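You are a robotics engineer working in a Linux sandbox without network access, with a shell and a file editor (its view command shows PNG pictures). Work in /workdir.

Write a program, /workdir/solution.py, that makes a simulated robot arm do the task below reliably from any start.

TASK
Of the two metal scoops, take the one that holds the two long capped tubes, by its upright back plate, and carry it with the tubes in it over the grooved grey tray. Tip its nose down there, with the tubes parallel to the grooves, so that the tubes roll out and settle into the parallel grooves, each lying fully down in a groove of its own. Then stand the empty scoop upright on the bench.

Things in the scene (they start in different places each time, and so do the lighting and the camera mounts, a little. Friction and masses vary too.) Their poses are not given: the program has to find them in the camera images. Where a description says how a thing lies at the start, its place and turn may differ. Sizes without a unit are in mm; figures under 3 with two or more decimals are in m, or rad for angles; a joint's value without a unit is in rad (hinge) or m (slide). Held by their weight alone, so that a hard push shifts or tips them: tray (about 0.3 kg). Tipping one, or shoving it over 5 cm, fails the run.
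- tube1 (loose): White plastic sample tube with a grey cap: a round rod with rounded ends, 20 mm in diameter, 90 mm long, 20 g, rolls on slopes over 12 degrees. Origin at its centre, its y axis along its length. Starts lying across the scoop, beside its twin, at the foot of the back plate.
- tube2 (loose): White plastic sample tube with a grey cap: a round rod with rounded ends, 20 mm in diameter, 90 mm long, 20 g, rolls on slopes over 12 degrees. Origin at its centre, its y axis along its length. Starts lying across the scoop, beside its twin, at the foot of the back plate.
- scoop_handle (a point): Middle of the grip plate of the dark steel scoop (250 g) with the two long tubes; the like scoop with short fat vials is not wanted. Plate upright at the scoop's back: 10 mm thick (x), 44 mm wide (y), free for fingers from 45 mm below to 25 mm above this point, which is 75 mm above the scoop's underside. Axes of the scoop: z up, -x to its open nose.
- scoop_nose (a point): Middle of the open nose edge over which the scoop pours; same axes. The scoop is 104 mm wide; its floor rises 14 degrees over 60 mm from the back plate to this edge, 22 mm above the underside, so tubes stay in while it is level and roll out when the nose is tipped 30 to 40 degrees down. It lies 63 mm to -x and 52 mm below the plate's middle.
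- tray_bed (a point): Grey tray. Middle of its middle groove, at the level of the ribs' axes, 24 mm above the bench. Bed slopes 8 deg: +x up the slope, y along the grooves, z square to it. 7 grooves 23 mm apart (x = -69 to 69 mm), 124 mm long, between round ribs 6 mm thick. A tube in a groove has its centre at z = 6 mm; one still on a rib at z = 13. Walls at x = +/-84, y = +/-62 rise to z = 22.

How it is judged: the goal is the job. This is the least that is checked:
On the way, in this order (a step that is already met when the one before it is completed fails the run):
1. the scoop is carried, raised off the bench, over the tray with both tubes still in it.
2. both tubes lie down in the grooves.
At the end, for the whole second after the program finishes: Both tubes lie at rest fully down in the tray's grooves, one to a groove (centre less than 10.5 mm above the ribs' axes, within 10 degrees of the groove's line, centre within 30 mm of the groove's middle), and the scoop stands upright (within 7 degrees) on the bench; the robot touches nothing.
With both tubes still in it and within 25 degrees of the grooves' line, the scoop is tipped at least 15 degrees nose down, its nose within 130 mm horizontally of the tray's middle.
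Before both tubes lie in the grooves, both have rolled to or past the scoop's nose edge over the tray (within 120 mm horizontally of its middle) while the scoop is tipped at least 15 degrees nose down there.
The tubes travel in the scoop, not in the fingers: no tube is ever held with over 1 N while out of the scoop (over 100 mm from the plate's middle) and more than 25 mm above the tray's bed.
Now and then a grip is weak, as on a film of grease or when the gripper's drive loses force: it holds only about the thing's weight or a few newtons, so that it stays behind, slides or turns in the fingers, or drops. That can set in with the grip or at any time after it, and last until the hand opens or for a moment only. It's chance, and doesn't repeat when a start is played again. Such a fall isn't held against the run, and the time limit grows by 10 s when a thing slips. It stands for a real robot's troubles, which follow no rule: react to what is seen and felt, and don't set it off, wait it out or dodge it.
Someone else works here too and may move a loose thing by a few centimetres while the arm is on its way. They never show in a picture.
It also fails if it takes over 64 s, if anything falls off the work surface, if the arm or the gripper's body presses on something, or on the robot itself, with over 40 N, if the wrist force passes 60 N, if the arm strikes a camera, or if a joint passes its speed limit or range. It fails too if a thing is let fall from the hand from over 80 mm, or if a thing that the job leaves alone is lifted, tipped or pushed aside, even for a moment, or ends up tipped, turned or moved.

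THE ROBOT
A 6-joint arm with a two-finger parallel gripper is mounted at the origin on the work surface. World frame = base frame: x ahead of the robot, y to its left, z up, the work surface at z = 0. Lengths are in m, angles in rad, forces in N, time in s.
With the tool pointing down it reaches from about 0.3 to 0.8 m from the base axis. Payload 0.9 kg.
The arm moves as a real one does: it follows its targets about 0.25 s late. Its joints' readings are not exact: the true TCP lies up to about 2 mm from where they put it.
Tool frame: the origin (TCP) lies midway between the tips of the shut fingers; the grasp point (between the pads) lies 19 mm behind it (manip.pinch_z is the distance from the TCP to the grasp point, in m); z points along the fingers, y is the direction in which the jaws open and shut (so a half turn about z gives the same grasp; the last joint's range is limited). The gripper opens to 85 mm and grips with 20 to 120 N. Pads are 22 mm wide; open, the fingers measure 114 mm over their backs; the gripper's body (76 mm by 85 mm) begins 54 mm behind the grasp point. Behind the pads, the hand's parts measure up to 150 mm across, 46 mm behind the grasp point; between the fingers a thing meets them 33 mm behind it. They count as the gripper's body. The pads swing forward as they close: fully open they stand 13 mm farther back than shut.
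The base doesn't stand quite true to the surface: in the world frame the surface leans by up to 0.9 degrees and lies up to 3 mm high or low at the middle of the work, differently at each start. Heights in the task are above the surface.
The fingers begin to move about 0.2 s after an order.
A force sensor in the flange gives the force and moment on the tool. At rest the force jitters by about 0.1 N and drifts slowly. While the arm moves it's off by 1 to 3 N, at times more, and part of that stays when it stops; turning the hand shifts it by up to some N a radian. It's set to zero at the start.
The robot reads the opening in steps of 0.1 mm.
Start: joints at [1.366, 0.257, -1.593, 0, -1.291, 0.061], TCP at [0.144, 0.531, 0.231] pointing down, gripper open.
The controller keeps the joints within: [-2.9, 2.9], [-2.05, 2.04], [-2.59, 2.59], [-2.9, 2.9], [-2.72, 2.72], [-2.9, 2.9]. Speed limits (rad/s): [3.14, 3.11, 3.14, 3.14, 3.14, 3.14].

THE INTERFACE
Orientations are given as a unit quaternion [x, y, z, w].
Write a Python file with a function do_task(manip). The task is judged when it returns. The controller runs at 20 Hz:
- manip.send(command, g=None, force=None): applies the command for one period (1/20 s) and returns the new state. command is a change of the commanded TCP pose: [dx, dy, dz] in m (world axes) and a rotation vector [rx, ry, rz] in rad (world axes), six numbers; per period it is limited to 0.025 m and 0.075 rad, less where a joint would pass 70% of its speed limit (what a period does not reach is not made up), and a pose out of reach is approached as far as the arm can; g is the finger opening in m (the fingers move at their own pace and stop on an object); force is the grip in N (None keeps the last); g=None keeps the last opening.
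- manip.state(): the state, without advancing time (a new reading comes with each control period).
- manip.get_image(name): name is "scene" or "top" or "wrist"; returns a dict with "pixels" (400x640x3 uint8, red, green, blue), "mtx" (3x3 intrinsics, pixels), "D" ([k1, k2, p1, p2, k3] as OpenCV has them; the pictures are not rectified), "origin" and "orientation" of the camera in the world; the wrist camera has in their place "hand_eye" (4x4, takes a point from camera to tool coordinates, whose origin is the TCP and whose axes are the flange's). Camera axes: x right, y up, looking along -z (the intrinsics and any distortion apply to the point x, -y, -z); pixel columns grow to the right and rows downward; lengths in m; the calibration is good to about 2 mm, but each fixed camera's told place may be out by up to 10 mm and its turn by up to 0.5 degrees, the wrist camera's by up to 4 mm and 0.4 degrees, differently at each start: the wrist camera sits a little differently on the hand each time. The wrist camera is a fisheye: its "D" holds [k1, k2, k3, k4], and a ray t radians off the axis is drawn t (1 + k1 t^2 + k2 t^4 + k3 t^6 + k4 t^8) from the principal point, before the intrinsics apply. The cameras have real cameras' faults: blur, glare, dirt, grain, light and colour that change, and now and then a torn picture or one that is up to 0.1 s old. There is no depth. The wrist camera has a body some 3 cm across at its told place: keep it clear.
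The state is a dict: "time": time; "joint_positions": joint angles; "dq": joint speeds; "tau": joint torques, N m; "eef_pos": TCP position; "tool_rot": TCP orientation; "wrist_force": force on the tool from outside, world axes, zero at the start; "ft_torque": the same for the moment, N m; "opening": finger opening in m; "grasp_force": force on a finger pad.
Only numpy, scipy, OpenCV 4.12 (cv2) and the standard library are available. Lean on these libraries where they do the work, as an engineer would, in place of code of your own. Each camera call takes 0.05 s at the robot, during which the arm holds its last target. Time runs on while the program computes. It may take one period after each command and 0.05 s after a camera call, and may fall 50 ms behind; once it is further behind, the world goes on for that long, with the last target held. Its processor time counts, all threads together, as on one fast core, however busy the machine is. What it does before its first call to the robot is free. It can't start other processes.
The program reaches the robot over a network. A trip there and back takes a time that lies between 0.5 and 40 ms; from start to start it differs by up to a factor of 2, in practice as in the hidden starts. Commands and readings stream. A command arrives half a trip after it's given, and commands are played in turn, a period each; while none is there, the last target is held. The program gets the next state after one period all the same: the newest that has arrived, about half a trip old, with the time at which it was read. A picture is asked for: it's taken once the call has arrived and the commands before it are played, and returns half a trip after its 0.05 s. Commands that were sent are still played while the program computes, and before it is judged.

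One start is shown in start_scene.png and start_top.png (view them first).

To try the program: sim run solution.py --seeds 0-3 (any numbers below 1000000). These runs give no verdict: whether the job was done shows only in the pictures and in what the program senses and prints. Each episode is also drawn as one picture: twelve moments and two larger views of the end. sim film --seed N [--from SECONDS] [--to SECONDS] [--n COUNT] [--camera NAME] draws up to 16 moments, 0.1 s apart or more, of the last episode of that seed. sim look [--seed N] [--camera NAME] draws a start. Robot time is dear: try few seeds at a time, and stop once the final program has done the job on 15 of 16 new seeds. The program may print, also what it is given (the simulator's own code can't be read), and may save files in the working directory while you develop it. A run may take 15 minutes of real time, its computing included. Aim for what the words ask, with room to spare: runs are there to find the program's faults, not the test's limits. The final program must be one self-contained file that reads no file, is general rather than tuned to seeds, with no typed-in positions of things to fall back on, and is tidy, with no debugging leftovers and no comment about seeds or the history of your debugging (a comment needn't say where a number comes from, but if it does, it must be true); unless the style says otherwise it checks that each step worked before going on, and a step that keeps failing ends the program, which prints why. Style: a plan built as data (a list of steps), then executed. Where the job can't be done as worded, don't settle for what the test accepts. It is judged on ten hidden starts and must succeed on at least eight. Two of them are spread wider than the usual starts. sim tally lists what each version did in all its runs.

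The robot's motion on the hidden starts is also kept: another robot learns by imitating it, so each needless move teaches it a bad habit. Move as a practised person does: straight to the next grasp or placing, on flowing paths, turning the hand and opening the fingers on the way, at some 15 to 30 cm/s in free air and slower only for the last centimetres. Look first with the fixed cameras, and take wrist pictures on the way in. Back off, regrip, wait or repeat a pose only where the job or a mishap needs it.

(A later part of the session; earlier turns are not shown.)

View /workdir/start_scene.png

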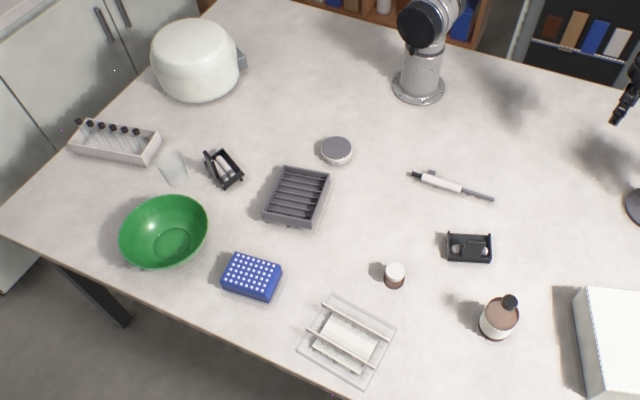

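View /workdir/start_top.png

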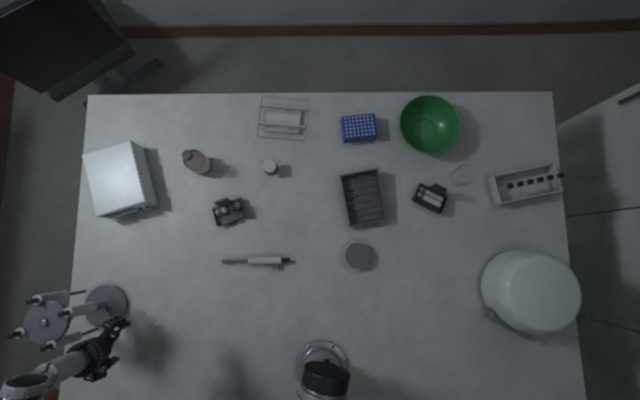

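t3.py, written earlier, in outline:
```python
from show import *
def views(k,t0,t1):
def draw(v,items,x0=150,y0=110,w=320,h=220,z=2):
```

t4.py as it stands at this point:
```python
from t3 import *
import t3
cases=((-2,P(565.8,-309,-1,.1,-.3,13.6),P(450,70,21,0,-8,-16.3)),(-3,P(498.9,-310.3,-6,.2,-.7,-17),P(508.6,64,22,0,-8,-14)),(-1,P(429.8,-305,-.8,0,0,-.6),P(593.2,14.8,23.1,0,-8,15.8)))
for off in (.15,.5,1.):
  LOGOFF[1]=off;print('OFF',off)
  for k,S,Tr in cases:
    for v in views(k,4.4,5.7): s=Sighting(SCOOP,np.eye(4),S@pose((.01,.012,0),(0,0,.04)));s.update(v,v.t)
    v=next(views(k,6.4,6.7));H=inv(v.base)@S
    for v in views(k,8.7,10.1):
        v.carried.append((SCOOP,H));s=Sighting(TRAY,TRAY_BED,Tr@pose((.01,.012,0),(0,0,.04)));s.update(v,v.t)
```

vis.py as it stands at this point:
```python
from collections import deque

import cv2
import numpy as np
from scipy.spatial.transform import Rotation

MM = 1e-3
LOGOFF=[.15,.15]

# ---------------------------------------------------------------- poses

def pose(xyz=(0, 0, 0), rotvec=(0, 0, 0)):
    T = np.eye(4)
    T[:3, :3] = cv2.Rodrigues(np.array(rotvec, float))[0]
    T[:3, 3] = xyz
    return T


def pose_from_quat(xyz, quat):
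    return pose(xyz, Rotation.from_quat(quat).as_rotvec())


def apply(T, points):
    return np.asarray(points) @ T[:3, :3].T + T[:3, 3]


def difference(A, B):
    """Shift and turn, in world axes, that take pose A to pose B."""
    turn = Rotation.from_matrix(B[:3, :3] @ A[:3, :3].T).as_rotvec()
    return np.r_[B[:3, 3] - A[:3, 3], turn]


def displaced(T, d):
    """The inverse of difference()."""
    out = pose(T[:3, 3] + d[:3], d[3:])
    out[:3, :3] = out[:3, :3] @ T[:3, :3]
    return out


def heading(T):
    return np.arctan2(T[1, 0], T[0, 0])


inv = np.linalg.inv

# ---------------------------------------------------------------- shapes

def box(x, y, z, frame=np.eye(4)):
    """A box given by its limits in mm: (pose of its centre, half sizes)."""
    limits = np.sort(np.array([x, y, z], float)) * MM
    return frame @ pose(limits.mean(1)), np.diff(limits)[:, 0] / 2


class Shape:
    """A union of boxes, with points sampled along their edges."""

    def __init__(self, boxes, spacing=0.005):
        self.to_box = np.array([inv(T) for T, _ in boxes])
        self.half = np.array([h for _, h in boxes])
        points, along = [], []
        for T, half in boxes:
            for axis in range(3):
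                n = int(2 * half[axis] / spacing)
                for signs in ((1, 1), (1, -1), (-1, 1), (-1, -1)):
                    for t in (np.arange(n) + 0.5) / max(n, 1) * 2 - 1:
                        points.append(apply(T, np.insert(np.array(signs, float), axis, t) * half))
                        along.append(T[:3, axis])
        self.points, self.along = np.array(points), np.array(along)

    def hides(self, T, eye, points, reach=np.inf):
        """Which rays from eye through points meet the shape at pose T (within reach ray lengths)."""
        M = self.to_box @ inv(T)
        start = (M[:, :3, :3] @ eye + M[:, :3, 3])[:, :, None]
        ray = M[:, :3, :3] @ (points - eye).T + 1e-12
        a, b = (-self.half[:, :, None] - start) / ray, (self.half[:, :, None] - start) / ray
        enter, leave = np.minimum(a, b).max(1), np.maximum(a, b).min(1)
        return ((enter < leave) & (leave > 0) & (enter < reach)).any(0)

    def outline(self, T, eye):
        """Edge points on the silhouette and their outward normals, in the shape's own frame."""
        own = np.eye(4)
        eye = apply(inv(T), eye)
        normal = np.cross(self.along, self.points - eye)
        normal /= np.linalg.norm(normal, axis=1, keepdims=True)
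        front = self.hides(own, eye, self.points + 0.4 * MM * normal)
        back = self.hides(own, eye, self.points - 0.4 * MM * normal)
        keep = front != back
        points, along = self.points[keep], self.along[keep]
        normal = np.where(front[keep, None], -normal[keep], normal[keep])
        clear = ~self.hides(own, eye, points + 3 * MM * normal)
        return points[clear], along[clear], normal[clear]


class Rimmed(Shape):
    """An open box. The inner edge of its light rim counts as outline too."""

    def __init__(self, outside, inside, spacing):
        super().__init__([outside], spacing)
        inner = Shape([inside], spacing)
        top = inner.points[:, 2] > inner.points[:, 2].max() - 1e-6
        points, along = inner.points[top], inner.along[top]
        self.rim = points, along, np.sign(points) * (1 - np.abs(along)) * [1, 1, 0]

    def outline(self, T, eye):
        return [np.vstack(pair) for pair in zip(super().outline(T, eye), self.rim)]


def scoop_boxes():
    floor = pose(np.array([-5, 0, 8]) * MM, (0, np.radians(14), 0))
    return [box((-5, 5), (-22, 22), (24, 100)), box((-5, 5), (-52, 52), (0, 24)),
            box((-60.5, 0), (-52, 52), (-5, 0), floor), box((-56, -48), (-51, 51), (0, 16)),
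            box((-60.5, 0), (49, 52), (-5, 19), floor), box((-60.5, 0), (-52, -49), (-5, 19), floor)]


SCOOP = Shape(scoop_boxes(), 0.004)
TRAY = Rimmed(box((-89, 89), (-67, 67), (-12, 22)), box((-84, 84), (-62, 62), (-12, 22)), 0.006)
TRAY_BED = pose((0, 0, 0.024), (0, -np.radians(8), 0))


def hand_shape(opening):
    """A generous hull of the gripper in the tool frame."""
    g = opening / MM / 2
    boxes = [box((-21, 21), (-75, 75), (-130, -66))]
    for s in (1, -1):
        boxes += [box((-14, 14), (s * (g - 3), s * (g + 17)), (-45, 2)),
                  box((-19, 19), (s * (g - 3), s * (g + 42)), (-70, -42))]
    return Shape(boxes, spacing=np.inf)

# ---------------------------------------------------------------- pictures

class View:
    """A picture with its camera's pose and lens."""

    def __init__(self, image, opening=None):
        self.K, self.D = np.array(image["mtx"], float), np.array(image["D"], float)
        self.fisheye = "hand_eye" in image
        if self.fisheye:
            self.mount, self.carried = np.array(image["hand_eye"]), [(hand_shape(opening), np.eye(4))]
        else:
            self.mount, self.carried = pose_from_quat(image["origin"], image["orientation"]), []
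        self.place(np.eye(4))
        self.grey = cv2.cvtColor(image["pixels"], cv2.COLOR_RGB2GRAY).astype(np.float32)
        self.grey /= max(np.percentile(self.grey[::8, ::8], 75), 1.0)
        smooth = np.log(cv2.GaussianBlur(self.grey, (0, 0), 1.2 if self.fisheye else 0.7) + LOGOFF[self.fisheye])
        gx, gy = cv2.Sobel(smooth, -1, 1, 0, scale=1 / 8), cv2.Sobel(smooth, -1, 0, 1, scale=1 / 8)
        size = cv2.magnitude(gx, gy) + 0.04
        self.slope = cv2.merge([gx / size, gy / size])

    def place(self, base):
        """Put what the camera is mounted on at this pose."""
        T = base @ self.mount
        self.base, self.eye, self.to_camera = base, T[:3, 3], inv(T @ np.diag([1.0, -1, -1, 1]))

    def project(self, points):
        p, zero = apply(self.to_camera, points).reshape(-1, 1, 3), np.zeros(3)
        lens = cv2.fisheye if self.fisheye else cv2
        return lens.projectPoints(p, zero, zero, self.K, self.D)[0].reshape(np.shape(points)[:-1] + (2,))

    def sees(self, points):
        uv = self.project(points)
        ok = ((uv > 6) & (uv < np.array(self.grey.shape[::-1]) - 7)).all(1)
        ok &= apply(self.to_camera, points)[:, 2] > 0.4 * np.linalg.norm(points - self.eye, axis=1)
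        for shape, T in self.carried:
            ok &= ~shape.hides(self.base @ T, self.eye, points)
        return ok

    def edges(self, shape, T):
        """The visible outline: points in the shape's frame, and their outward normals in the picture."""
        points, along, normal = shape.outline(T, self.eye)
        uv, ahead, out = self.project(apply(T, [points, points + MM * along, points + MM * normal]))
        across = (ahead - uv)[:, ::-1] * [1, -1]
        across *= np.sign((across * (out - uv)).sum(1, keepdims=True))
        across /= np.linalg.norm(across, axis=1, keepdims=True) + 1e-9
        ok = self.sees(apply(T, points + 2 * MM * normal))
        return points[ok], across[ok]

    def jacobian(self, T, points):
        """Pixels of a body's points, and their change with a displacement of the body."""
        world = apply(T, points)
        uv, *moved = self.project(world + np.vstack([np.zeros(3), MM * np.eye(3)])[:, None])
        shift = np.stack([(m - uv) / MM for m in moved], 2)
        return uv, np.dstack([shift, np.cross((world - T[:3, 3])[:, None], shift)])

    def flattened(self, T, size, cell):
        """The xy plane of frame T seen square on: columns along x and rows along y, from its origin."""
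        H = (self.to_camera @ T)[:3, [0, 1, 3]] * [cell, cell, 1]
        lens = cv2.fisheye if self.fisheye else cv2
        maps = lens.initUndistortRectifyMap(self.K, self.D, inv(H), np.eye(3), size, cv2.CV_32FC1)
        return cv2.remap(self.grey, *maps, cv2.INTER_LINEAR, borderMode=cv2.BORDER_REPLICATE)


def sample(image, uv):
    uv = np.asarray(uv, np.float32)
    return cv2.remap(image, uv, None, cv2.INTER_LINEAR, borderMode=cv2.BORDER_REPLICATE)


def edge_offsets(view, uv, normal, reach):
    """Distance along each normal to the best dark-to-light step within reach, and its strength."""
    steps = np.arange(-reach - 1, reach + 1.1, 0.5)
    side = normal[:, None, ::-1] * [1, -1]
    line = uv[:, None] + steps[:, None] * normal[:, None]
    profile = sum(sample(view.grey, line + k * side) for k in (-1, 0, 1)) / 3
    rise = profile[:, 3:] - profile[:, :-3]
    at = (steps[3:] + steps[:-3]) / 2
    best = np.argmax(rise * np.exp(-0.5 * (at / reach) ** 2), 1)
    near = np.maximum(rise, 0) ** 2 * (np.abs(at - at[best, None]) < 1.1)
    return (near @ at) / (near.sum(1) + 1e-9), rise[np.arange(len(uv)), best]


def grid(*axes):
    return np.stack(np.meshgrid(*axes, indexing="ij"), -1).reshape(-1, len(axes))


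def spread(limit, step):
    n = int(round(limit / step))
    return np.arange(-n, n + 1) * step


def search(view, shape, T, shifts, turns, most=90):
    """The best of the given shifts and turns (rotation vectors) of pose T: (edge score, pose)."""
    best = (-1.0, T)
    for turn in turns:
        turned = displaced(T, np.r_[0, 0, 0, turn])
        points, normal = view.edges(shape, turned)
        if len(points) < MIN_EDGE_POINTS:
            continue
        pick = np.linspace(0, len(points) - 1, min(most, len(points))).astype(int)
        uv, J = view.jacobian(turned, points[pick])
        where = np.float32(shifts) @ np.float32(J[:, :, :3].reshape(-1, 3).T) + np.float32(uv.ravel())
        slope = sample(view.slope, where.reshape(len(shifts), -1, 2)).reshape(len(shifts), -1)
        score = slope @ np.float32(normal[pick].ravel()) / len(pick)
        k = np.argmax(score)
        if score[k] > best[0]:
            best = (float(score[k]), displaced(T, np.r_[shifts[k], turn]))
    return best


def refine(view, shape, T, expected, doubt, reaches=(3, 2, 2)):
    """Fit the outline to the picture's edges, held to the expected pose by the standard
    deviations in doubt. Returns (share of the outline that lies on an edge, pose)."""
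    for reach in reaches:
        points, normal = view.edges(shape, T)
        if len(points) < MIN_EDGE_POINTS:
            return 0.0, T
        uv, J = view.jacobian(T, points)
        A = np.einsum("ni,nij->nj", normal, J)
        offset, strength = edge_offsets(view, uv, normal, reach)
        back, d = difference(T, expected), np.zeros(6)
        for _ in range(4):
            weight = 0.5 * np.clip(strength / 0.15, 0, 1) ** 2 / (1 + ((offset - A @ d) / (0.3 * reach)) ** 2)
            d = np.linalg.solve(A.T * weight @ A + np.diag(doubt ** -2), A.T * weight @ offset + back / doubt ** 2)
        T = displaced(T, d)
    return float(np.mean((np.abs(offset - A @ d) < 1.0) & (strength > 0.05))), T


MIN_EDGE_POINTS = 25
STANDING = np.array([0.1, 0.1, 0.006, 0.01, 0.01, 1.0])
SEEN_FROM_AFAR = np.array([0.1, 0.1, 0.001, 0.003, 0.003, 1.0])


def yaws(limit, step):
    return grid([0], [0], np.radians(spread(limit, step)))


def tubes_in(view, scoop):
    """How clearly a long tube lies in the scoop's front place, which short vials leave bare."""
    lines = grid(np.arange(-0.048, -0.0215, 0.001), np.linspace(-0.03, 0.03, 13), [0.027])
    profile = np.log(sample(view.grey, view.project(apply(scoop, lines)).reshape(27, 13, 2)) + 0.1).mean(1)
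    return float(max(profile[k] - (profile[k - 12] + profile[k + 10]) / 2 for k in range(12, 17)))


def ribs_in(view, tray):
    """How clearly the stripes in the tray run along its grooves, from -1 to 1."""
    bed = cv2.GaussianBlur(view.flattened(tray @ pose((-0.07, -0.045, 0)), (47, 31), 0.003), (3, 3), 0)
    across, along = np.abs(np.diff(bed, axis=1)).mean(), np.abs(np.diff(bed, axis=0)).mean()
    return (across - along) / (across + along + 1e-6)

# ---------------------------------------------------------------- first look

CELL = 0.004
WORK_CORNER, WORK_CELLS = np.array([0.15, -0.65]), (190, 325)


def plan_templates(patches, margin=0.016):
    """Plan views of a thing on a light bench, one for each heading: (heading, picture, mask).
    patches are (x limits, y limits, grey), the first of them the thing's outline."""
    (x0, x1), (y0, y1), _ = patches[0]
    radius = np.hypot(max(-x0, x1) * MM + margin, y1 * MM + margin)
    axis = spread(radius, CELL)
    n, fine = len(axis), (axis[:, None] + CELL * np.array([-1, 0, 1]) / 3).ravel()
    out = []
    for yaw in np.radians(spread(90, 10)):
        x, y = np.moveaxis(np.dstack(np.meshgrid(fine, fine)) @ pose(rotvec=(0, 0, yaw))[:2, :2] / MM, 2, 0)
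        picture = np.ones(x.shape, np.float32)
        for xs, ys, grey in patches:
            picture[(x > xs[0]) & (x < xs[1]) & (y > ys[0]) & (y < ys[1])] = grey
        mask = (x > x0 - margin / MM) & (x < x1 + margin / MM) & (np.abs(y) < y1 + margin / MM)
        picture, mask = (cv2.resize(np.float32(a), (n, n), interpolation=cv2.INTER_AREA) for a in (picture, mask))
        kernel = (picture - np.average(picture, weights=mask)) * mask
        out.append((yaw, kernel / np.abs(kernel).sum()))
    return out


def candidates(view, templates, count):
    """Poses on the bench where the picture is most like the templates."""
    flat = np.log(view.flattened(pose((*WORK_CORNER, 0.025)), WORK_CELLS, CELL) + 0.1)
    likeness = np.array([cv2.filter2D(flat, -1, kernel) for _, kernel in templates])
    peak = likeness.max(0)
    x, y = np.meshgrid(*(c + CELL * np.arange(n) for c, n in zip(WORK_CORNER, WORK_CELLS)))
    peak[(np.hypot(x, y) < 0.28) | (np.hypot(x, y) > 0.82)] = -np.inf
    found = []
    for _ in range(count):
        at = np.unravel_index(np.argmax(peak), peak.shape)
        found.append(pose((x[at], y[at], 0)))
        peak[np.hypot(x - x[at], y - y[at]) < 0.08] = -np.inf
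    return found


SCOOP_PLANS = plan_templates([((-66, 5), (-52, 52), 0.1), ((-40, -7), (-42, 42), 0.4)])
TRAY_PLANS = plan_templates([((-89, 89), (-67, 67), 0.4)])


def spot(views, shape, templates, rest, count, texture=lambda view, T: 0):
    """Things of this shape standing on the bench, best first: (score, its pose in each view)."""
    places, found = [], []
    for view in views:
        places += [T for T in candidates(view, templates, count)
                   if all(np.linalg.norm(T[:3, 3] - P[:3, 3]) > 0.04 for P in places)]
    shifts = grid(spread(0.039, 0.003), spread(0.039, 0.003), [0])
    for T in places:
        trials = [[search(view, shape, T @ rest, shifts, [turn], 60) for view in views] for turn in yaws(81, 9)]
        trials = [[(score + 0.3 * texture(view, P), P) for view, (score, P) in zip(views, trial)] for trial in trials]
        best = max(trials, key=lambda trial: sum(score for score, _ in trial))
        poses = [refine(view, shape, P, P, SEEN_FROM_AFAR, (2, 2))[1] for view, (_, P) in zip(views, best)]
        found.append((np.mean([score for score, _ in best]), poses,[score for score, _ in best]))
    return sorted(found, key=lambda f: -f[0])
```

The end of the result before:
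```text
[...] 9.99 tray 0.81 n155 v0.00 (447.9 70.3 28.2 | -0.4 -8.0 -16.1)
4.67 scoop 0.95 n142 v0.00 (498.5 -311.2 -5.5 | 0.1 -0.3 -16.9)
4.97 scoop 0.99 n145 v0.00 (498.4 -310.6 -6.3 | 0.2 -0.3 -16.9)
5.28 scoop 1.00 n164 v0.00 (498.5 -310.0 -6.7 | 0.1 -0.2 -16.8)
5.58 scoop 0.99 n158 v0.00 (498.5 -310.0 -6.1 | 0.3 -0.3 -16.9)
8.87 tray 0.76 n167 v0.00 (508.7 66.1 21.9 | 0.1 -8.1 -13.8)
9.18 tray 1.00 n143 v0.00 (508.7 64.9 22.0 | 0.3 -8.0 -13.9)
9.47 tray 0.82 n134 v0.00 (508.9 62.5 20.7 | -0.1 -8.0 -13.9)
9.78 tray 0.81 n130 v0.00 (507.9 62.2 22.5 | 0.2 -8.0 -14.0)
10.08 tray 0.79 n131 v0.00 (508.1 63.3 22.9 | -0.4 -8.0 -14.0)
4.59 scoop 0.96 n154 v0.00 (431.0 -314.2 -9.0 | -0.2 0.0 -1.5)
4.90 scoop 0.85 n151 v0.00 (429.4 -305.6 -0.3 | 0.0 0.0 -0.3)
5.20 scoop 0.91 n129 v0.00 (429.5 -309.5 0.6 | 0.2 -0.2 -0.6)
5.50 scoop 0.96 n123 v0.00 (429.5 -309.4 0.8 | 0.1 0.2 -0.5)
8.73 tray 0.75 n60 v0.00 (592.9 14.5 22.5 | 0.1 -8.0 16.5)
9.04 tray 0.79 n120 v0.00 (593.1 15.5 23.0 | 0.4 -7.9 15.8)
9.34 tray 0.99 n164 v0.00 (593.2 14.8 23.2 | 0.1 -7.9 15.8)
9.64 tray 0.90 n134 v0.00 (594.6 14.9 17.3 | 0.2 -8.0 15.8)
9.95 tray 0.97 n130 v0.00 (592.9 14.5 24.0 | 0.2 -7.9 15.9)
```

```bash
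cd /workdir; cat > t5.py <<'E'
from t3 import *
cases=((-2,P(565.8,-309,-1,.1,-.3,13.6),P(450,70,21,0,-8,-16.3),(9.0,9.2)),(-2,P(565.8,-309,-1,.1,-.3,13.6),P(450,70,21,0,-8,-16.3),(9.6,9.8)),(-1,P(429.8,-309,-.8,0,0,-.6),P(593.2,14.8,23.1,0,-8,15.8),(9.6,9.8)),(-3,P(498.9,-310.3,-6,.2,-.7,-17),P(508.6,64,22,0,-8,-14),(9.7,9.9)))
out=[]
for k,S,Tr,w in cases:
    v=next(views(k,6.4,6.7));H=inv(v.base)@S
    for v in views(k,*w):
        v.carried.append((SCOOP,H));s=Sighting(TRAY,TRAY_BED,Tr@pose((.01,.012,0),(0,0,.04)));s.doubt=1;s.update(v,v.t);out.append(draw(v,[(TRAY,s.pose)],170,100,320,190,3))
cv2.imwrite('pics/o.png',np.vstack([np.hstack(out[i:i+2]) for i in(0,2)]))
E
python3 t5.py
```

View /workdir/pics/o.png

```text
9.08 tray 0.85 n149 v0.00 (444.1 73.2 18.1 | 0.2 -8.0 -16.2) tool (489.8 44.9 133.9 | 179.2 -0.2 74.7)
9.69 tray 0.81 n161 v0.00 (448.0 70.2 28.4 | -0.5 -8.0 -16.2) tool (479.3 65.3 114.0 | 173.6 -0.1 73.2)
9.64 tray 0.90 n134 v0.00 (594.6 14.9 17.3 | 0.2 -8.0 15.8) tool (628.9 28.8 113.4 | -173.4 0.1 -74.0)
9.78 tray 0.81 n130 v0.00 (507.9 62.2 22.5 | 0.2 -8.0 -14.0) tool (538.2 66.5 114.5 | 173.7 -0.1 75.9)
```

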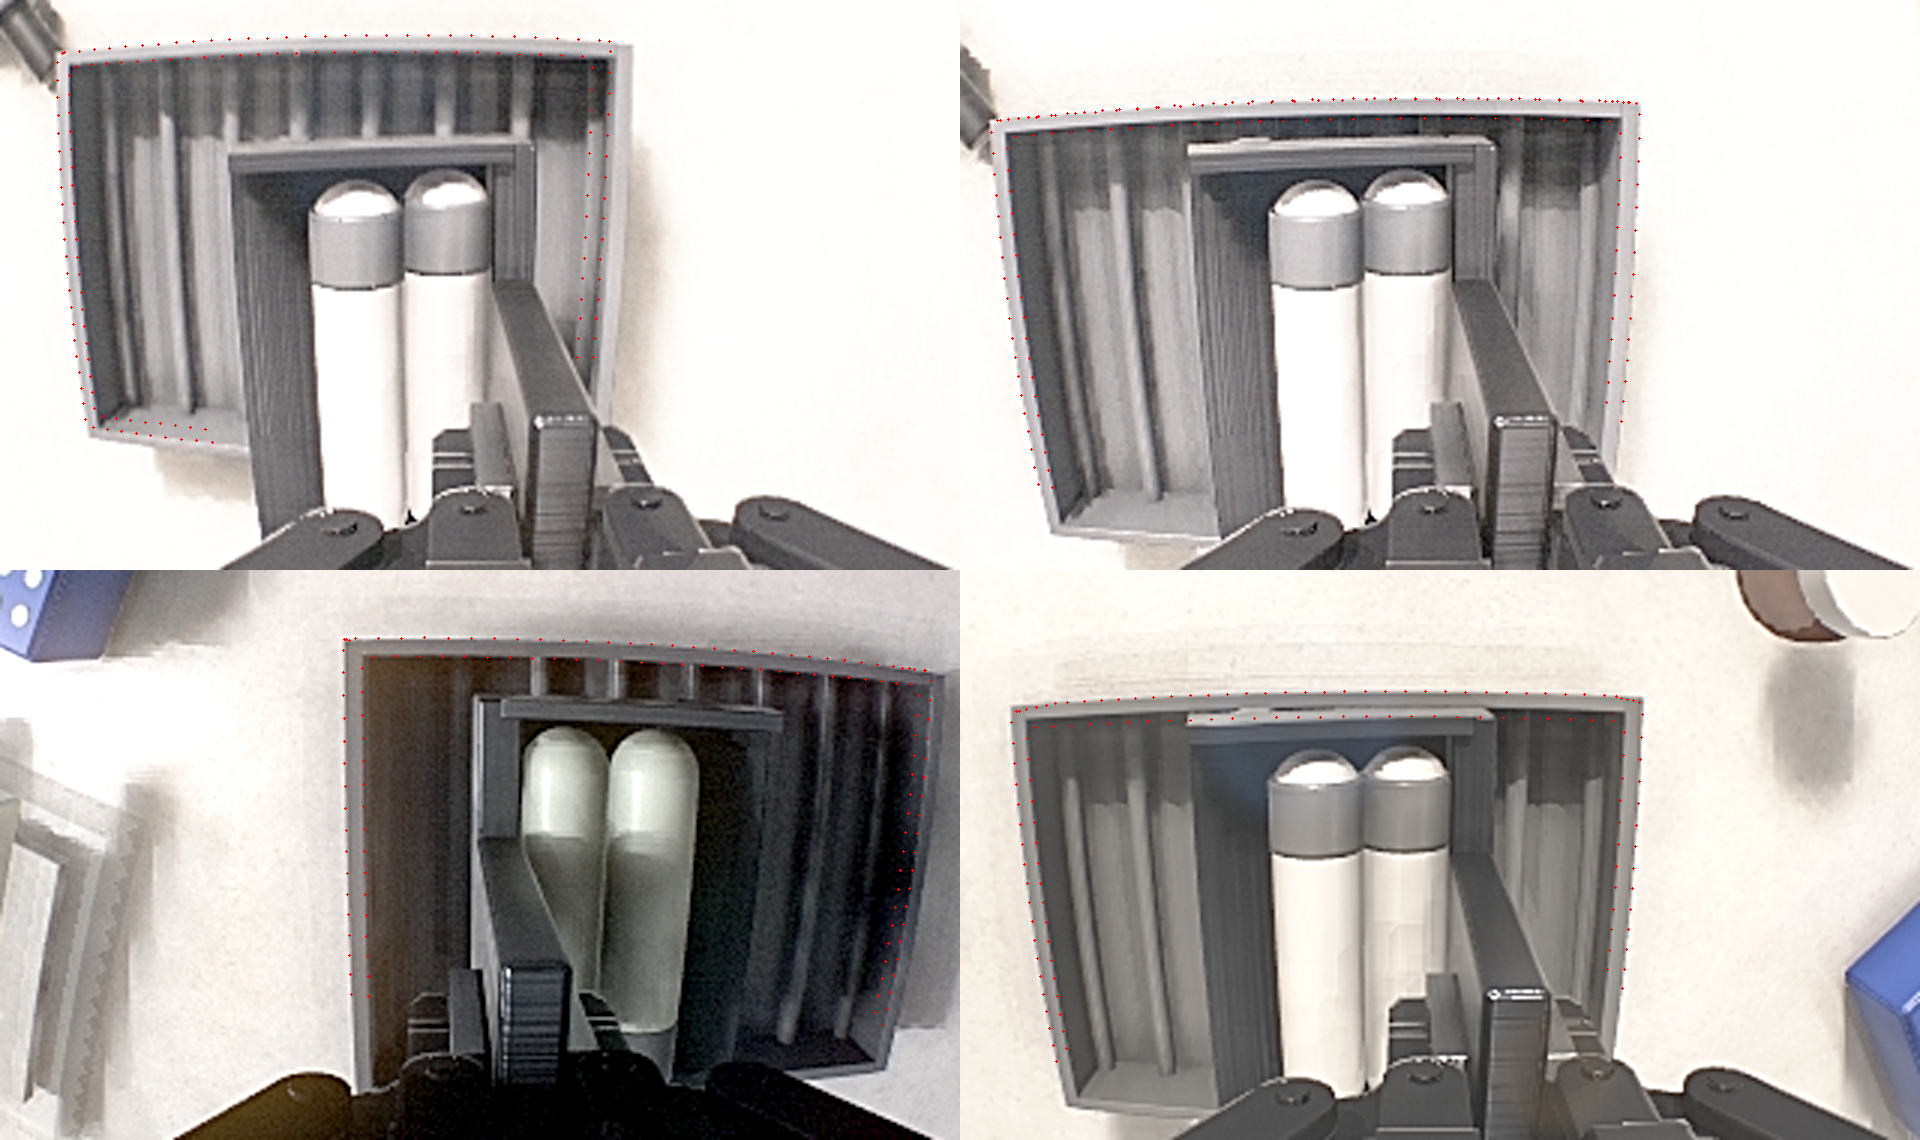

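```bash
cd /workdir; python3 - <<'E'
s=open('vis.py').read()
s=s.replace("LOGOFF[self.fisheye]","(0.5 if self.fisheye else 0.15)").replace("LOGOFF=[.15,.15]\n","")
s=s.replace('''def tubes_in(''','''def locate(view, shape, T, expected, doubt, span=0.06):
    """Find a thing within span of pose T in a wrist picture: (fit, pose)."""
    _, T = search(view, shape, T, grid(spread(span, 0.003), spread(span, 0.003), [0]), yaws(15, 5))
    ray = view.eye - T[:3, 3]
    fine = grid(spread(0.007, 0.001), spread(0.007, 0.001), spread(0.012, 0.002))
    fine[:, :2] += fine[:, 2:] * ray[:2] / ray[2]
    _, T = search(view, shape, T, fine, yaws(2, 2), 140)
    return refine(view, shape, T, expected, doubt, (2, 2, 2))


def groove_contrast(view, tray):
    """For each groove, how much lighter its middle is than its ribs, all along a tube's length."""
    across, along = spread(0.084, 0.001), spread(0.036, 0.003)
    points = apply(tray, grid(across, along, [0.006]))
    grey = np.log(sample(view.grey, view.project(points).reshape(len(across), -1, 2)) + 0.1)
    kernel = np.r_[[-0.25] * 2, [0] * 3, [1 / 15] * 15, [0] * 3, [-0.25] * 2]
    return grey, cv2.filter2D(grey, -1, kernel[:, None]), view.sees(points).reshape(grey.shape)


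def tubes_in(''')
open('vis.py','w').write(s)
E
cat > t4.py <<'E'
from t3 import *
import time
cases=((-2,P(565.8,-309,-1,.1,-.3,13.6),P(450,70,21,0,-8,-16.3)),(-3,P(498.9,-310.3,-6,.2,-.7,-17),P(508.6,64,22,0,-8,-14)),(-1,P(429.8,-309,-.8,0,0,-.6),P(593.2,14.8,23.1,0,-8,15.8)))
lev=lambda T,r:pose((*T[:2,3],0),(0,0,heading(T)))@r
out=[]
for k,S,Tr in cases:
    for v in views(k,4.4,5.7): t=time.time();q,T=locate(v,SCOOP,S@pose((.01,.012,0),(0,0,.04)),lev(S,np.eye(4)),STANDING);print('S %.2f'%q,fmt(T),'%.3f'%(time.time()-t))
    v=next(views(k,6.4,6.7));H=inv(v.base)@S;row=[]
    for v in views(k,8.7,12.2):
        v.carried.append((SCOOP,H));t=time.time();q,T=locate(v,TRAY,Tr@pose((.01,.012,0),(0,0,.04)),lev(Tr,TRAY_BED),STANDING);print('T %.2f %.2f'%(v.t,q),fmt(T),'%.3f'%(time.time()-t),len(v.edges(TRAY,T)[0]))
        if v.t>10.8:
            g,c,m=groove_contrast(v,T);row.append(cv2.resize(np.hstack([np.exp(g)*200*(.4+.6*m),128+c*200]).clip(0,255).astype(np.uint8),(450,338),interpolation=cv2.INTER_NEAREST))
    out.append(np.hstack(row[:4]))
cv2.imwrite('pics/o.png',np.vstack(out))
E
OMP_NUM_THREADS=1 python3 t4.py
```

View /workdir/pics/o.png

```text
S 0.95 (565.9 -310.3 -3.6 | -0.1 0.1 14.0) 0.031
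S 0.97 (565.3 -309.3 -1.4 | 0.0 0.1 13.7) 0.028
S 0.94 (565.2 -309.0 -1.1 | 0.1 0.1 13.7) 0.033
S 0.96 (565.5 -309.0 -6.5 | 0.2 -0.0 13.7) 0.032
T 8.78 0.66 (444.6 77.5 19.1 | 0.1 -7.8 -16.1) 0.029 165
T 9.08 0.85 (444.1 73.2 18.1 | 0.2 -8.0 -16.3) 0.029 149
T 9.38 0.80 (448.2 70.2 28.1 | -0.4 -8.0 -16.2) 0.031 162
T 9.69 0.81 (448.0 70.2 28.4 | -0.5 -8.0 -16.2) 0.034 161
T 9.99 0.81 (447.9 70.3 28.2 | -0.4 -8.0 -16.1) 0.030 155
T 10.30 0.72 (451.0 69.4 23.2 | -0.4 -8.0 -16.2) 0.025 155
T 10.60 0.72 (450.5 69.6 23.4 | -0.5 -8.0 -16.2) 0.024 150
T 10.91 0.72 (452.4 69.1 23.7 | -0.4 -8.0 -16.2) 0.028 151
T 11.21 0.62 (448.1 65.3 23.5 | -0.1 -8.0 -16.3) 0.025 106
T 11.52 0.69 (448.1 70.2 18.1 | -0.5 -8.0 -16.2) 0.025 138
T 11.82 0.55 (446.3 65.4 20.3 | -0.1 -8.0 -16.3) 0.024 108
T 12.12 0.55 (447.9 71.3 16.4 | 0.0 -8.0 -16.2) 0.024 113
S 0.95 (498.5 -311.2 -5.6 | 0.1 -0.3 -16.9) 0.032
S 0.99 (498.4 -310.6 -6.4 | 0.2 -0.3 -16.9) 0.035
S 1.00 (498.5 -310.0 -6.7 | 0.2 -0.2 -16.8) 0.035
S 0.99 (498.5 -310.0 -6.1 | 0.3 -0.3 -16.9) 0.035
T 8.87 0.76 (508.7 66.0 21.9 | 0.2 -8.0 -13.8) 0.035 167
T 9.18 1.00 (508.7 64.9 22.0 | 0.3 -8.0 -13.9) 0.033 143
T 9.47 0.82 (508.9 62.5 20.7 | -0.1 -8.0 -13.9) 0.032 134
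T 9.78 0.81 (507.9 62.2 22.5 | 0.2 -8.0 -14.0) 0.032 130
T 10.08 0.79 (508.1 63.3 22.9 | -0.4 -8.0 -14.0) 0.032 131
T 10.38 0.82 (508.1 63.8 23.0 | -0.3 -8.0 -13.9) 0.033 154
T 10.69 0.83 (507.6 64.2 23.2 | -0.1 -8.0 -13.9) 0.027 150
T 10.99 0.82 (507.9 64.2 23.4 | -0.0 -8.0 -13.9) 0.027 153
T 11.30 0.80 (507.1 64.5 23.5 | 0.0 -8.0 -13.9) 0.030 138
T 11.60 0.83 (506.0 64.6 18.2 | -0.3 -8.0 -13.8) 0.034 138
T 11.91 0.83 (507.7 64.4 22.8 | -0.0 -8.0 -13.8) 0.031 139
S 0.95 (431.0 -318.7 -8.1 | -0.1 0.0 -1.6) 0.040
S 0.77 (425.5 -304.7 -11.6 | 0.1 0.2 0.2) 0.040
S 0.95 (429.6 -309.6 1.2 | 0.1 0.4 -0.6) 0.041
S 0.59 (425.9 -304.6 -2.4 | 0.0 -0.0 3.9) 0.035
T 8.73 0.73 (592.9 14.5 22.6 | 0.1 -8.0 16.4) 0.029 60
T 9.04 0.76 (593.1 15.9 23.0 | 0.3 -7.9 15.8) 0.036 108
T 9.34 0.99 (593.2 14.8 23.2 | 0.1 -7.9 15.8) 0.042 164
T 9.64 0.98 (593.2 14.6 23.3 | 0.1 -7.9 15.8) 0.040 132
T 9.95 0.81 (596.5 15.4 12.2 | 0.1 -8.0 15.8) 0.040 134
T 10.25 0.85 (597.9 15.7 10.7 | 0.0 -8.0 15.9) 0.037 164
T 10.56 0.92 (594.7 14.6 18.1 | -0.0 -8.0 15.9) 0.035 156
T 10.86 0.79 (594.4 14.4 17.0 | 0.1 -8.0 15.9) 0.035 109
T 11.17 0.88 (594.9 14.2 18.4 | -0.1 -8.0 15.9) 0.036 131
T 11.47 0.88 (594.8 14.4 18.4 | 0.1 -8.0 15.8) 0.035 129
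T 11.77 0.87 (594.8 14.7 17.8 | 0.4 -8.0 15.9) 0.034 130
T 12.07 0.44 (591.0 15.9 17.4 | 0.5 -8.0 15.6) 0.034 100
```

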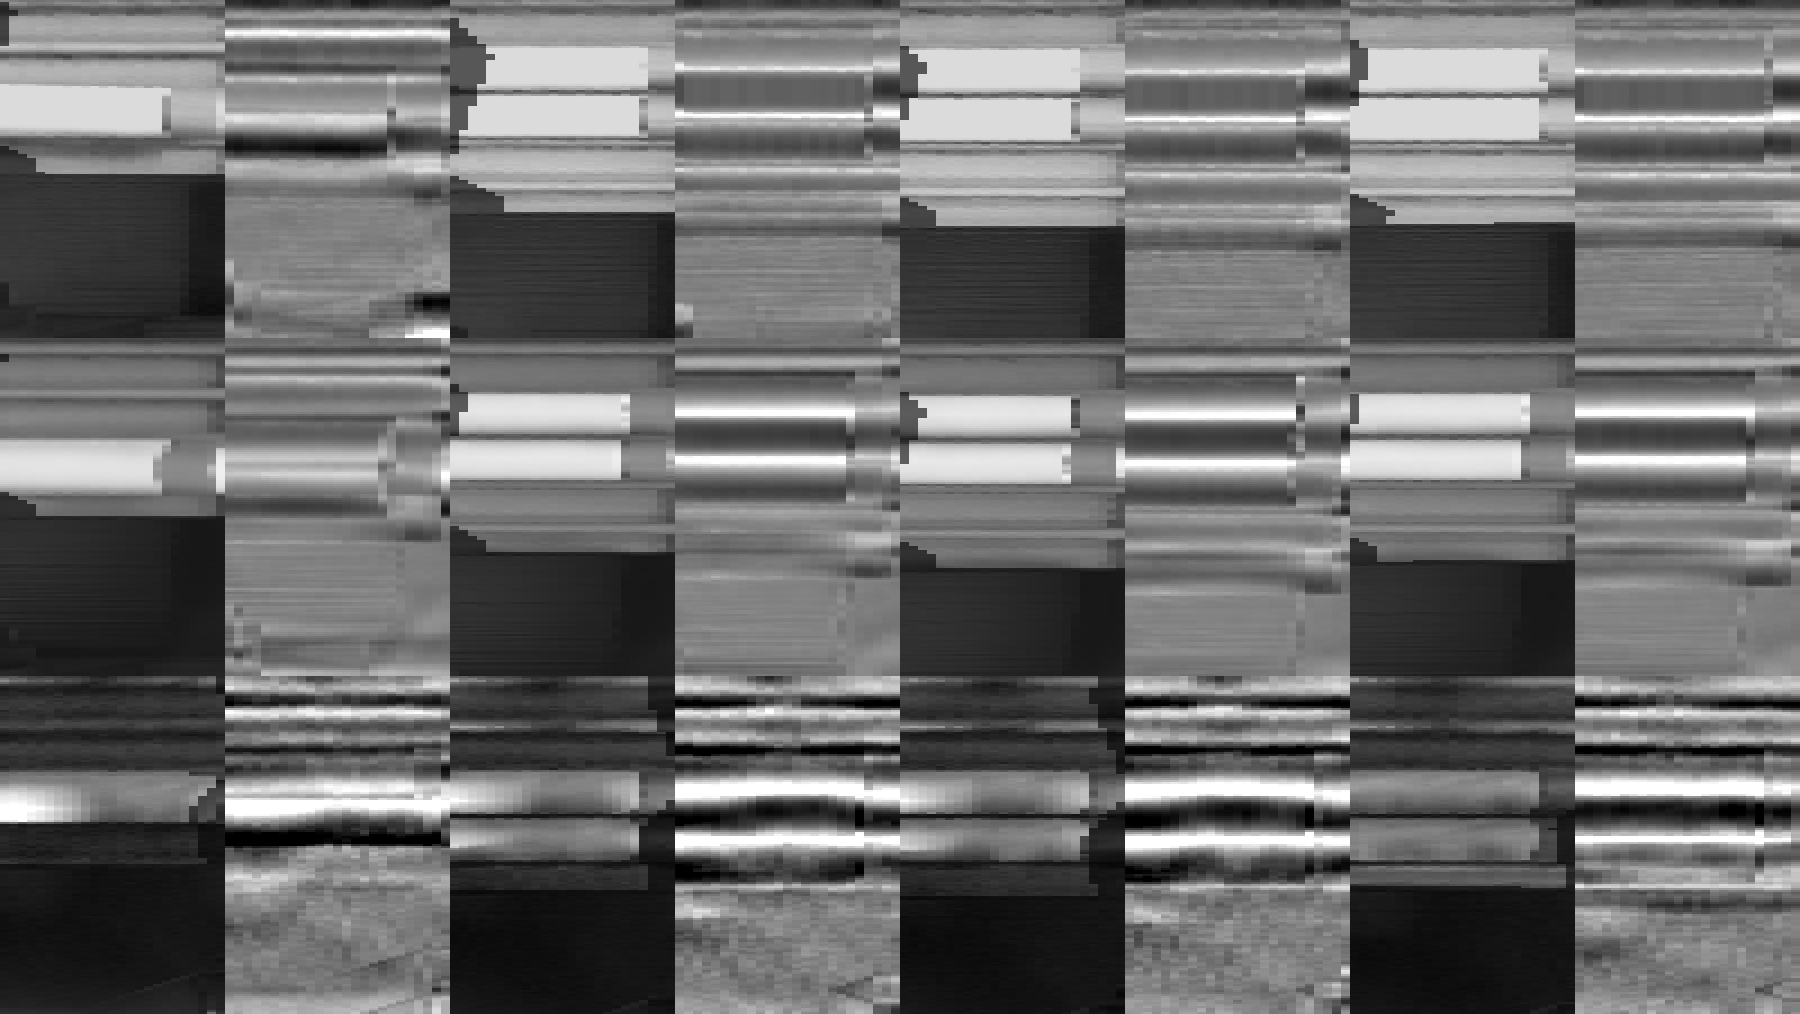

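```bash
cd /workdir; cat > t5.py <<'E'
from t3 import *
cases=((-2,P(565.8,-309,-1,.1,-.3,13.6),P(450,71,22,0,-8,-16.3),(9.0,9.2)),(-2,P(565.8,-309,-1,.1,-.3,13.6),P(450.5,69.5,23,0,-8,-16.3),(9.9,10.1)),(-1,P(429.8,-309,-.8,0,0,-.6),P(593.2,14.8,23.1,0,-8,15.8),(9.9,10)),(-3,P(498.9,-310.3,-6,.2,-.7,-17),P(508,64,23,0,-8,-14),(10.3,10.4)))
out=[]
for k,S,Tr,w in cases:
    v=next(views(k,6.4,6.7));H=inv(v.base)@S
    for v in views(k,*w):
        v.carried.append((SCOOP,H));q,T=refine(v,TRAY,Tr,Tr,STANDING,(2,2,2));print(q,fmt(T),apply(inv(T),v.eye))
        p,n=v.edges(TRAY,T);uv=v.project(apply(T,p));d,st=edge_offsets(v,uv,n,3);sl=(sample(v.slope,uv[None])[0]*n).sum(1)
        key=[('x' if abs(abs(a[0])-.0865)<.003 and abs(abs(abs(a[0])-.0865)-.0025)<1e-5 else 'y') for a in p];key=[(c,round(a[0 if c=='x' else 1]*1e3),round(a[2]*1e3)) for c,a in zip(key,p)]
        for kk in sorted(set(key)):
            m=np.array([a==kk for a in key])
            if m.sum()>2: print('  ',kk,m.sum(),np.median(d[m]).round(2),np.median(st[m]).round(2),np.median(sl[m]).round(2))
        out.append(draw(v,[(TRAY,T)],170,100,320,190,3))
cv2.imwrite('pics/o.png',np.vstack([np.hstack(out[i:i+2]) for i in(0,2)]))
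E
python3 t5.py
```

View /workdir/pics/o.png

```text
0.7517241379310344 (450.0 71.5 20.9 | 0.3 -8.0 -16.4) [0.06216528 0.05271696 0.25021653]
   ('x', -89, 22) 22 0.1 0.47 0.78
   ('x', -84, 22) 20 3.2 0.23 0.07
   ('x', 84, 22) 14 0.11 0.21 0.65
   ('x', 89, 22) 15 1.41 0.06 -0.29
   ('y', -67, 22) 8 -0.65 0.16 0.32
   ('y', -62, 22) 7 3.14 0.15 0.18
   ('y', 62, 22) 28 0.38 0.31 0.77
   ('y', 67, 22) 29 -0.71 0.18 0.48
0.7169811320754716 (450.4 69.6 23.1 | -0.5 -8.0 -16.2) [0.02051822 0.06811674 0.21736742]
   ('x', -89, 22) 18 0.0 0.44 0.77
   ('x', -84, 22) 17 -2.84 0.05 0.14
   ('x', 84, 22) 13 -0.06 0.31 0.64
   ('x', 89, 22) 15 0.05 0.23 0.53
   ('y', 62, 22) 28 1.38 0.58 0.74
   ('y', 67, -12) 29 -0.29 0.24 0.58
   ('y', 67, 22) 29 -0.12 0.23 0.55
0.9692307692307692 (592.9 14.5 24.0 | 0.2 -7.9 15.9) [ 0.05550044 -0.06400466  0.21618952]
   ('x', -89, 22) 18 0.5 0.14 0.49
   ('x', -84, 22) 17 -0.47 0.15 0.35
   ('x', 84, 22) 14 0.27 0.3 0.69
   ('x', 89, 22) 16 -0.19 0.55 0.74
   ('y', -67, 22) 29 -0.32 0.32 0.66
   ('y', -62, 22) 28 0.75 0.39 0.75
0.8181818181818182 (508.1 63.8 23.0 | -0.3 -8.0 -13.9) [0.0131902  0.06772137 0.21089538]
   ('x', -89, 22) 17 -0.03 0.39 0.69
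   ('x', -84, 22) 16 0.01 0.32 0.71
   ('x', 84, 22) 11 -0.03 0.31 0.71
   ('x', 89, 22) 14 0.05 0.5 0.73
   ('y', 62, 22) 28 1.36 0.35 0.63
   ('y', 67, -12) 29 -0.23 0.34 0.71
   ('y', 67, 22) 29 -0.09 0.35 0.71
```

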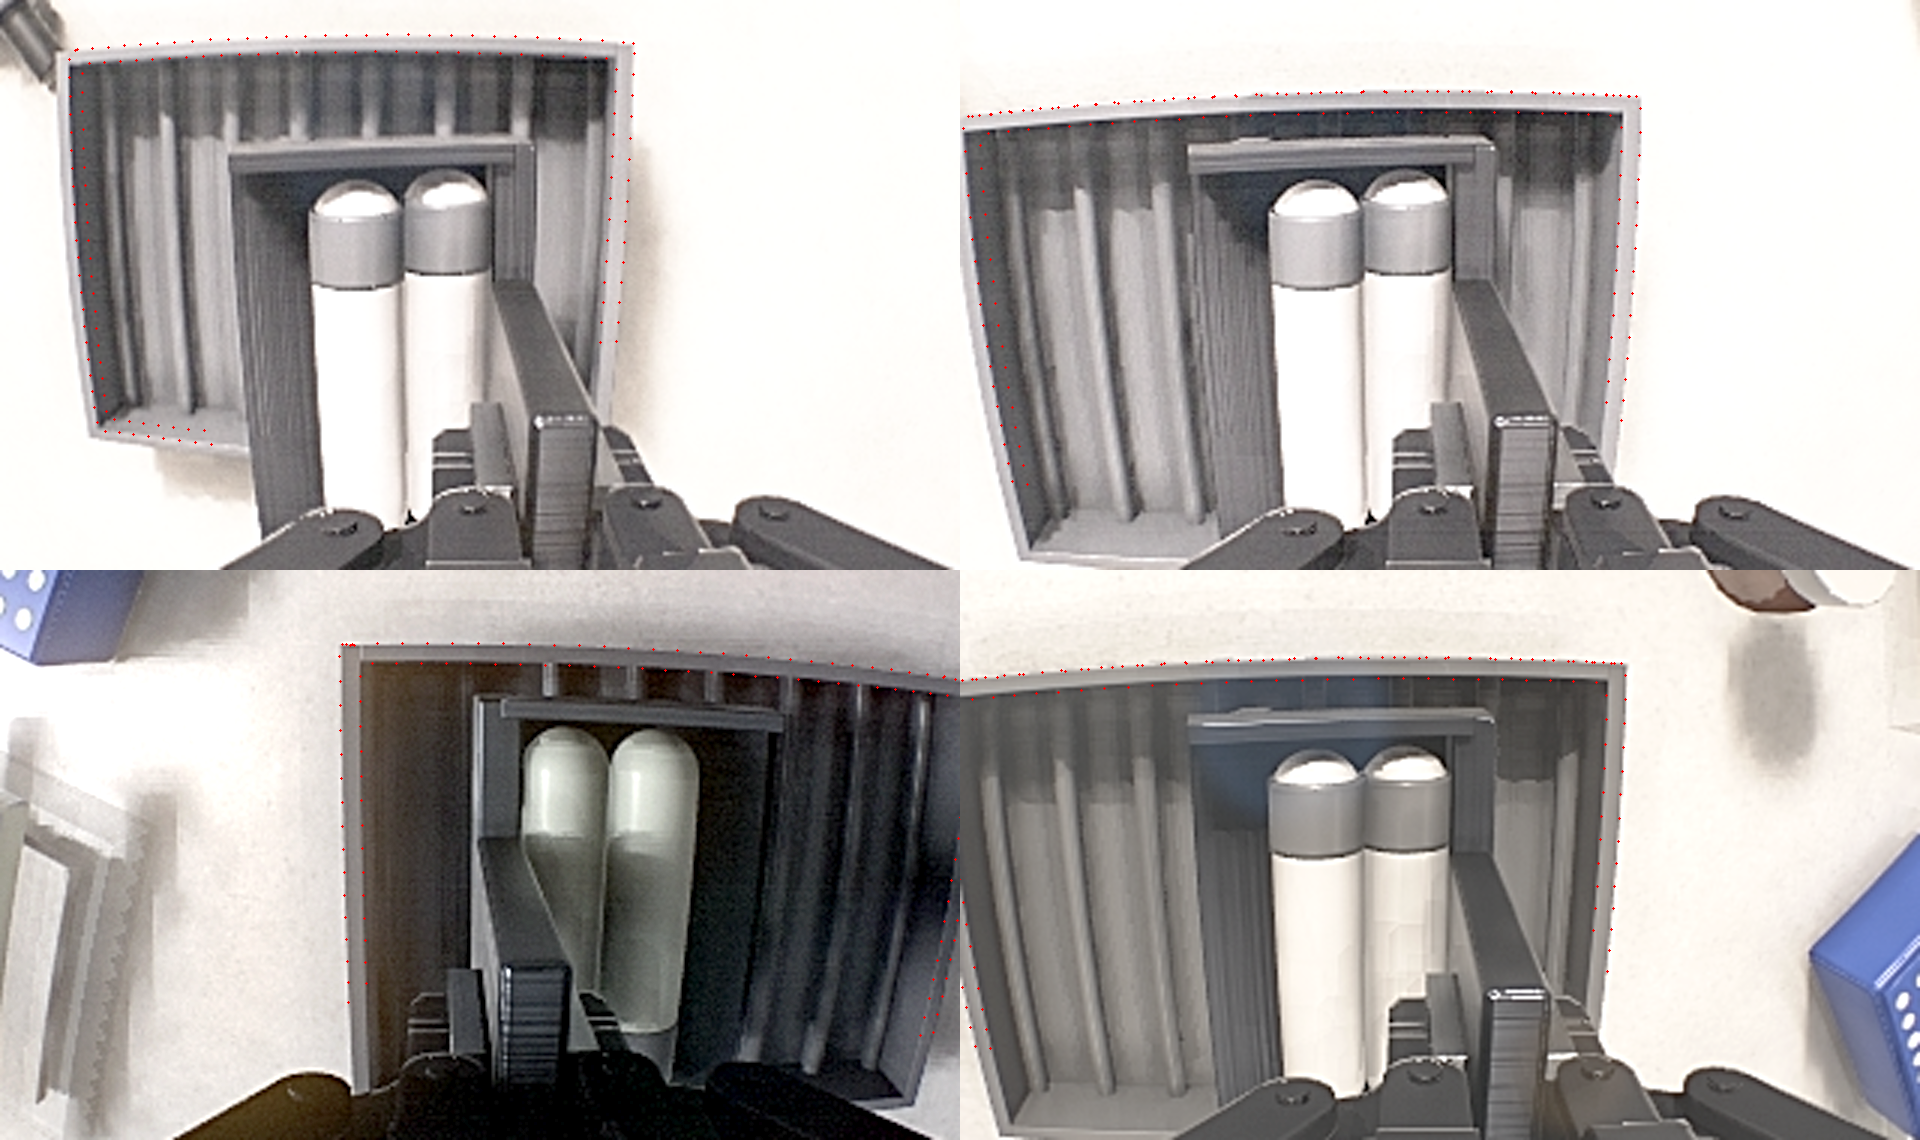

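```bash
cd /workdir; python3 - <<'E'
s=open('vis.py').read()
s=s.replace("(-67, 67), (-12, 22))","(-66, 66), (-12, 22))")
a=s.index("def locate(");b=s.index("def groove_contrast")
s=s[:a]+'''def locate(view, shape, T, expected, doubt, span=0.06):
    """Find a thing within span of pose T in a wrist picture: (fit, pose). Rims and shadows give
    false edges beside the true ones, so several distances are fitted and the best fit wins."""
    _, T = search(view, shape, T, square(span, 0.003), yaws(15, 5), 70)
    _, T = search(view, shape, T, square(0.004, 0.002), yaws(2, 2))
    ray, fits = view.eye - T[:3, 3], []
    for rise in spread(0.01, 0.005):
        _, P = search(view, shape, pose(ray * rise / ray[2]) @ T, square(0.007, 0.001), yaws(0, 1), 140)
        fits.append(refine(view, shape, P, expected, doubt, (2, 2)))
    return refine(view, shape, max(fits, key=lambda fit: fit[0])[1], expected, doubt, (2,))


'''+s[b:]
s=s.replace('''def yaws(''','''def square(limit, step):
    return grid(spread(limit, step), spread(limit, step), [0])


def yaws(''').replace("grid(spread(0.039, 0.003), spread(0.039, 0.003), [0])","square(0.039, 0.003)")
s=s.replace("return float(np.mean((np.abs(offset - A @ d) < 1.0) & (strength > 0.05))), T","return float(np.mean(np.exp(-0.5 * (offset - A @ d) ** 2) * np.clip(strength / 0.08, 0, 1))), T")
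open('vis.py','w').write(s)
E
sed -i 's/P(450,70,21,/P(450,70,24,/' t4.py; OMP_NUM_THREADS=1 python3 t4.py
```

```text
S 0.92 (565.9 -310.3 -3.6 | -0.1 0.1 14.0) 0.056
S 0.95 (565.3 -309.3 -1.4 | 0.0 0.1 13.7) 0.057
S 0.94 (565.2 -309.0 -1.1 | 0.1 0.1 13.7) 0.043
S 0.95 (565.5 -309.0 -6.5 | 0.2 -0.0 13.7) 0.044
T 8.78 0.70 (444.6 77.2 19.2 | 0.1 -7.8 -16.0) 0.043 165
T 9.08 0.88 (448.6 71.8 27.7 | 0.1 -7.9 -16.2) 0.042 146
T 9.38 0.94 (448.4 71.2 28.0 | -0.4 -8.0 -16.2) 0.043 163
T 9.69 0.95 (448.2 71.2 28.5 | -0.5 -8.0 -16.2) 0.045 161
T 9.99 0.95 (448.2 71.3 28.2 | -0.4 -8.0 -16.2) 0.045 158
T 10.30 0.95 (448.4 71.3 28.0 | -0.4 -8.0 -16.2) 0.045 153
T 10.60 0.95 (447.6 71.6 28.2 | -0.4 -8.0 -16.2) 0.044 149
T 10.91 0.94 (449.3 71.0 28.4 | -0.3 -8.0 -16.3) 0.044 151
T 11.21 0.94 (445.1 72.2 23.3 | -0.3 -8.0 -16.2) 0.046 138
T 11.52 0.93 (444.9 72.2 22.7 | -0.4 -8.0 -16.2) 0.041 138
T 11.82 0.93 (446.1 71.8 30.1 | -0.4 -8.0 -16.2) 0.045 138
T 12.12 0.93 (447.0 71.7 27.7 | 0.3 -8.1 -16.3) 0.039 114
S 0.93 (498.5 -311.2 -5.6 | 0.1 -0.3 -16.9) 0.048
S 0.95 (498.4 -310.6 -6.4 | 0.2 -0.3 -16.9) 0.044
S 0.95 (498.5 -310.0 -6.7 | 0.2 -0.2 -16.8) 0.041
S 0.96 (498.5 -310.0 -6.1 | 0.3 -0.3 -16.9) 0.046
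T 8.87 0.86 (508.9 66.9 21.8 | 0.2 -7.9 -13.8) 0.047 167
T 9.18 0.98 (508.8 65.4 22.1 | 0.2 -7.9 -14.0) 0.042 144
T 9.47 0.83 (509.1 63.3 20.7 | 0.1 -8.0 -14.0) 0.040 134
T 9.78 0.79 (508.2 63.3 22.6 | -0.1 -8.0 -14.0) 0.033 131
T 10.08 0.95 (508.3 64.3 22.9 | -0.5 -8.0 -14.0) 0.043 131
T 10.38 0.98 (508.3 64.7 23.0 | -0.2 -8.0 -14.0) 0.040 155
T 10.69 0.99 (507.8 65.1 23.1 | 0.1 -8.0 -14.0) 0.035 151
T 10.99 0.98 (508.1 65.1 23.3 | 0.1 -8.0 -13.9) 0.038 153
T 11.30 0.99 (507.4 65.4 23.4 | 0.1 -8.0 -13.9) 0.046 139
T 11.60 0.97 (507.6 65.2 23.6 | -0.1 -8.0 -13.9) 0.051 138
T 11.91 0.98 (507.9 65.3 22.7 | 0.2 -8.0 -13.9) 0.046 140
S 0.92 (431.0 -314.2 -9.0 | -0.2 0.0 -1.5) 0.052
S 0.92 (429.7 -309.7 1.3 | 0.1 0.3 -0.3) 0.038
S 0.91 (429.6 -309.6 1.2 | 0.1 0.3 -0.6) 0.034
S 0.63 (425.8 -304.8 -1.6 | 0.0 -0.0 3.8) 0.039
T 8.73 0.80 (593.3 14.7 22.5 | 0.1 -8.0 16.1) 0.029 61
T 9.04 0.86 (593.4 15.0 23.0 | 0.3 -7.9 15.8) 0.032 110
T 9.34 0.97 (593.4 14.0 23.4 | -0.1 -8.0 15.8) 0.034 166
T 9.64 0.95 (593.5 13.7 23.4 | -0.5 -8.0 15.8) 0.033 168
T 9.95 0.94 (593.1 13.6 24.1 | -0.4 -7.9 15.8) 0.035 164
T 10.25 0.96 (593.0 13.5 23.8 | -0.4 -7.9 15.8) 0.035 160
T 10.56 0.95 (592.3 13.2 23.9 | -0.4 -7.9 15.9) 0.035 155
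T 10.86 0.90 (591.9 12.8 22.6 | -0.5 -8.0 15.8) 0.037 140
T 11.17 0.94 (592.3 12.7 24.0 | -0.5 -8.0 15.8) 0.035 130
T 11.47 0.93 (592.2 12.8 23.9 | -0.2 -8.0 15.8) 0.036 130
T 11.77 0.92 (592.5 13.2 23.8 | 0.0 -8.0 15.9) 0.035 130
T 12.07 0.66 (590.6 16.0 17.8 | 0.4 -8.0 15.9) 0.041 100
```

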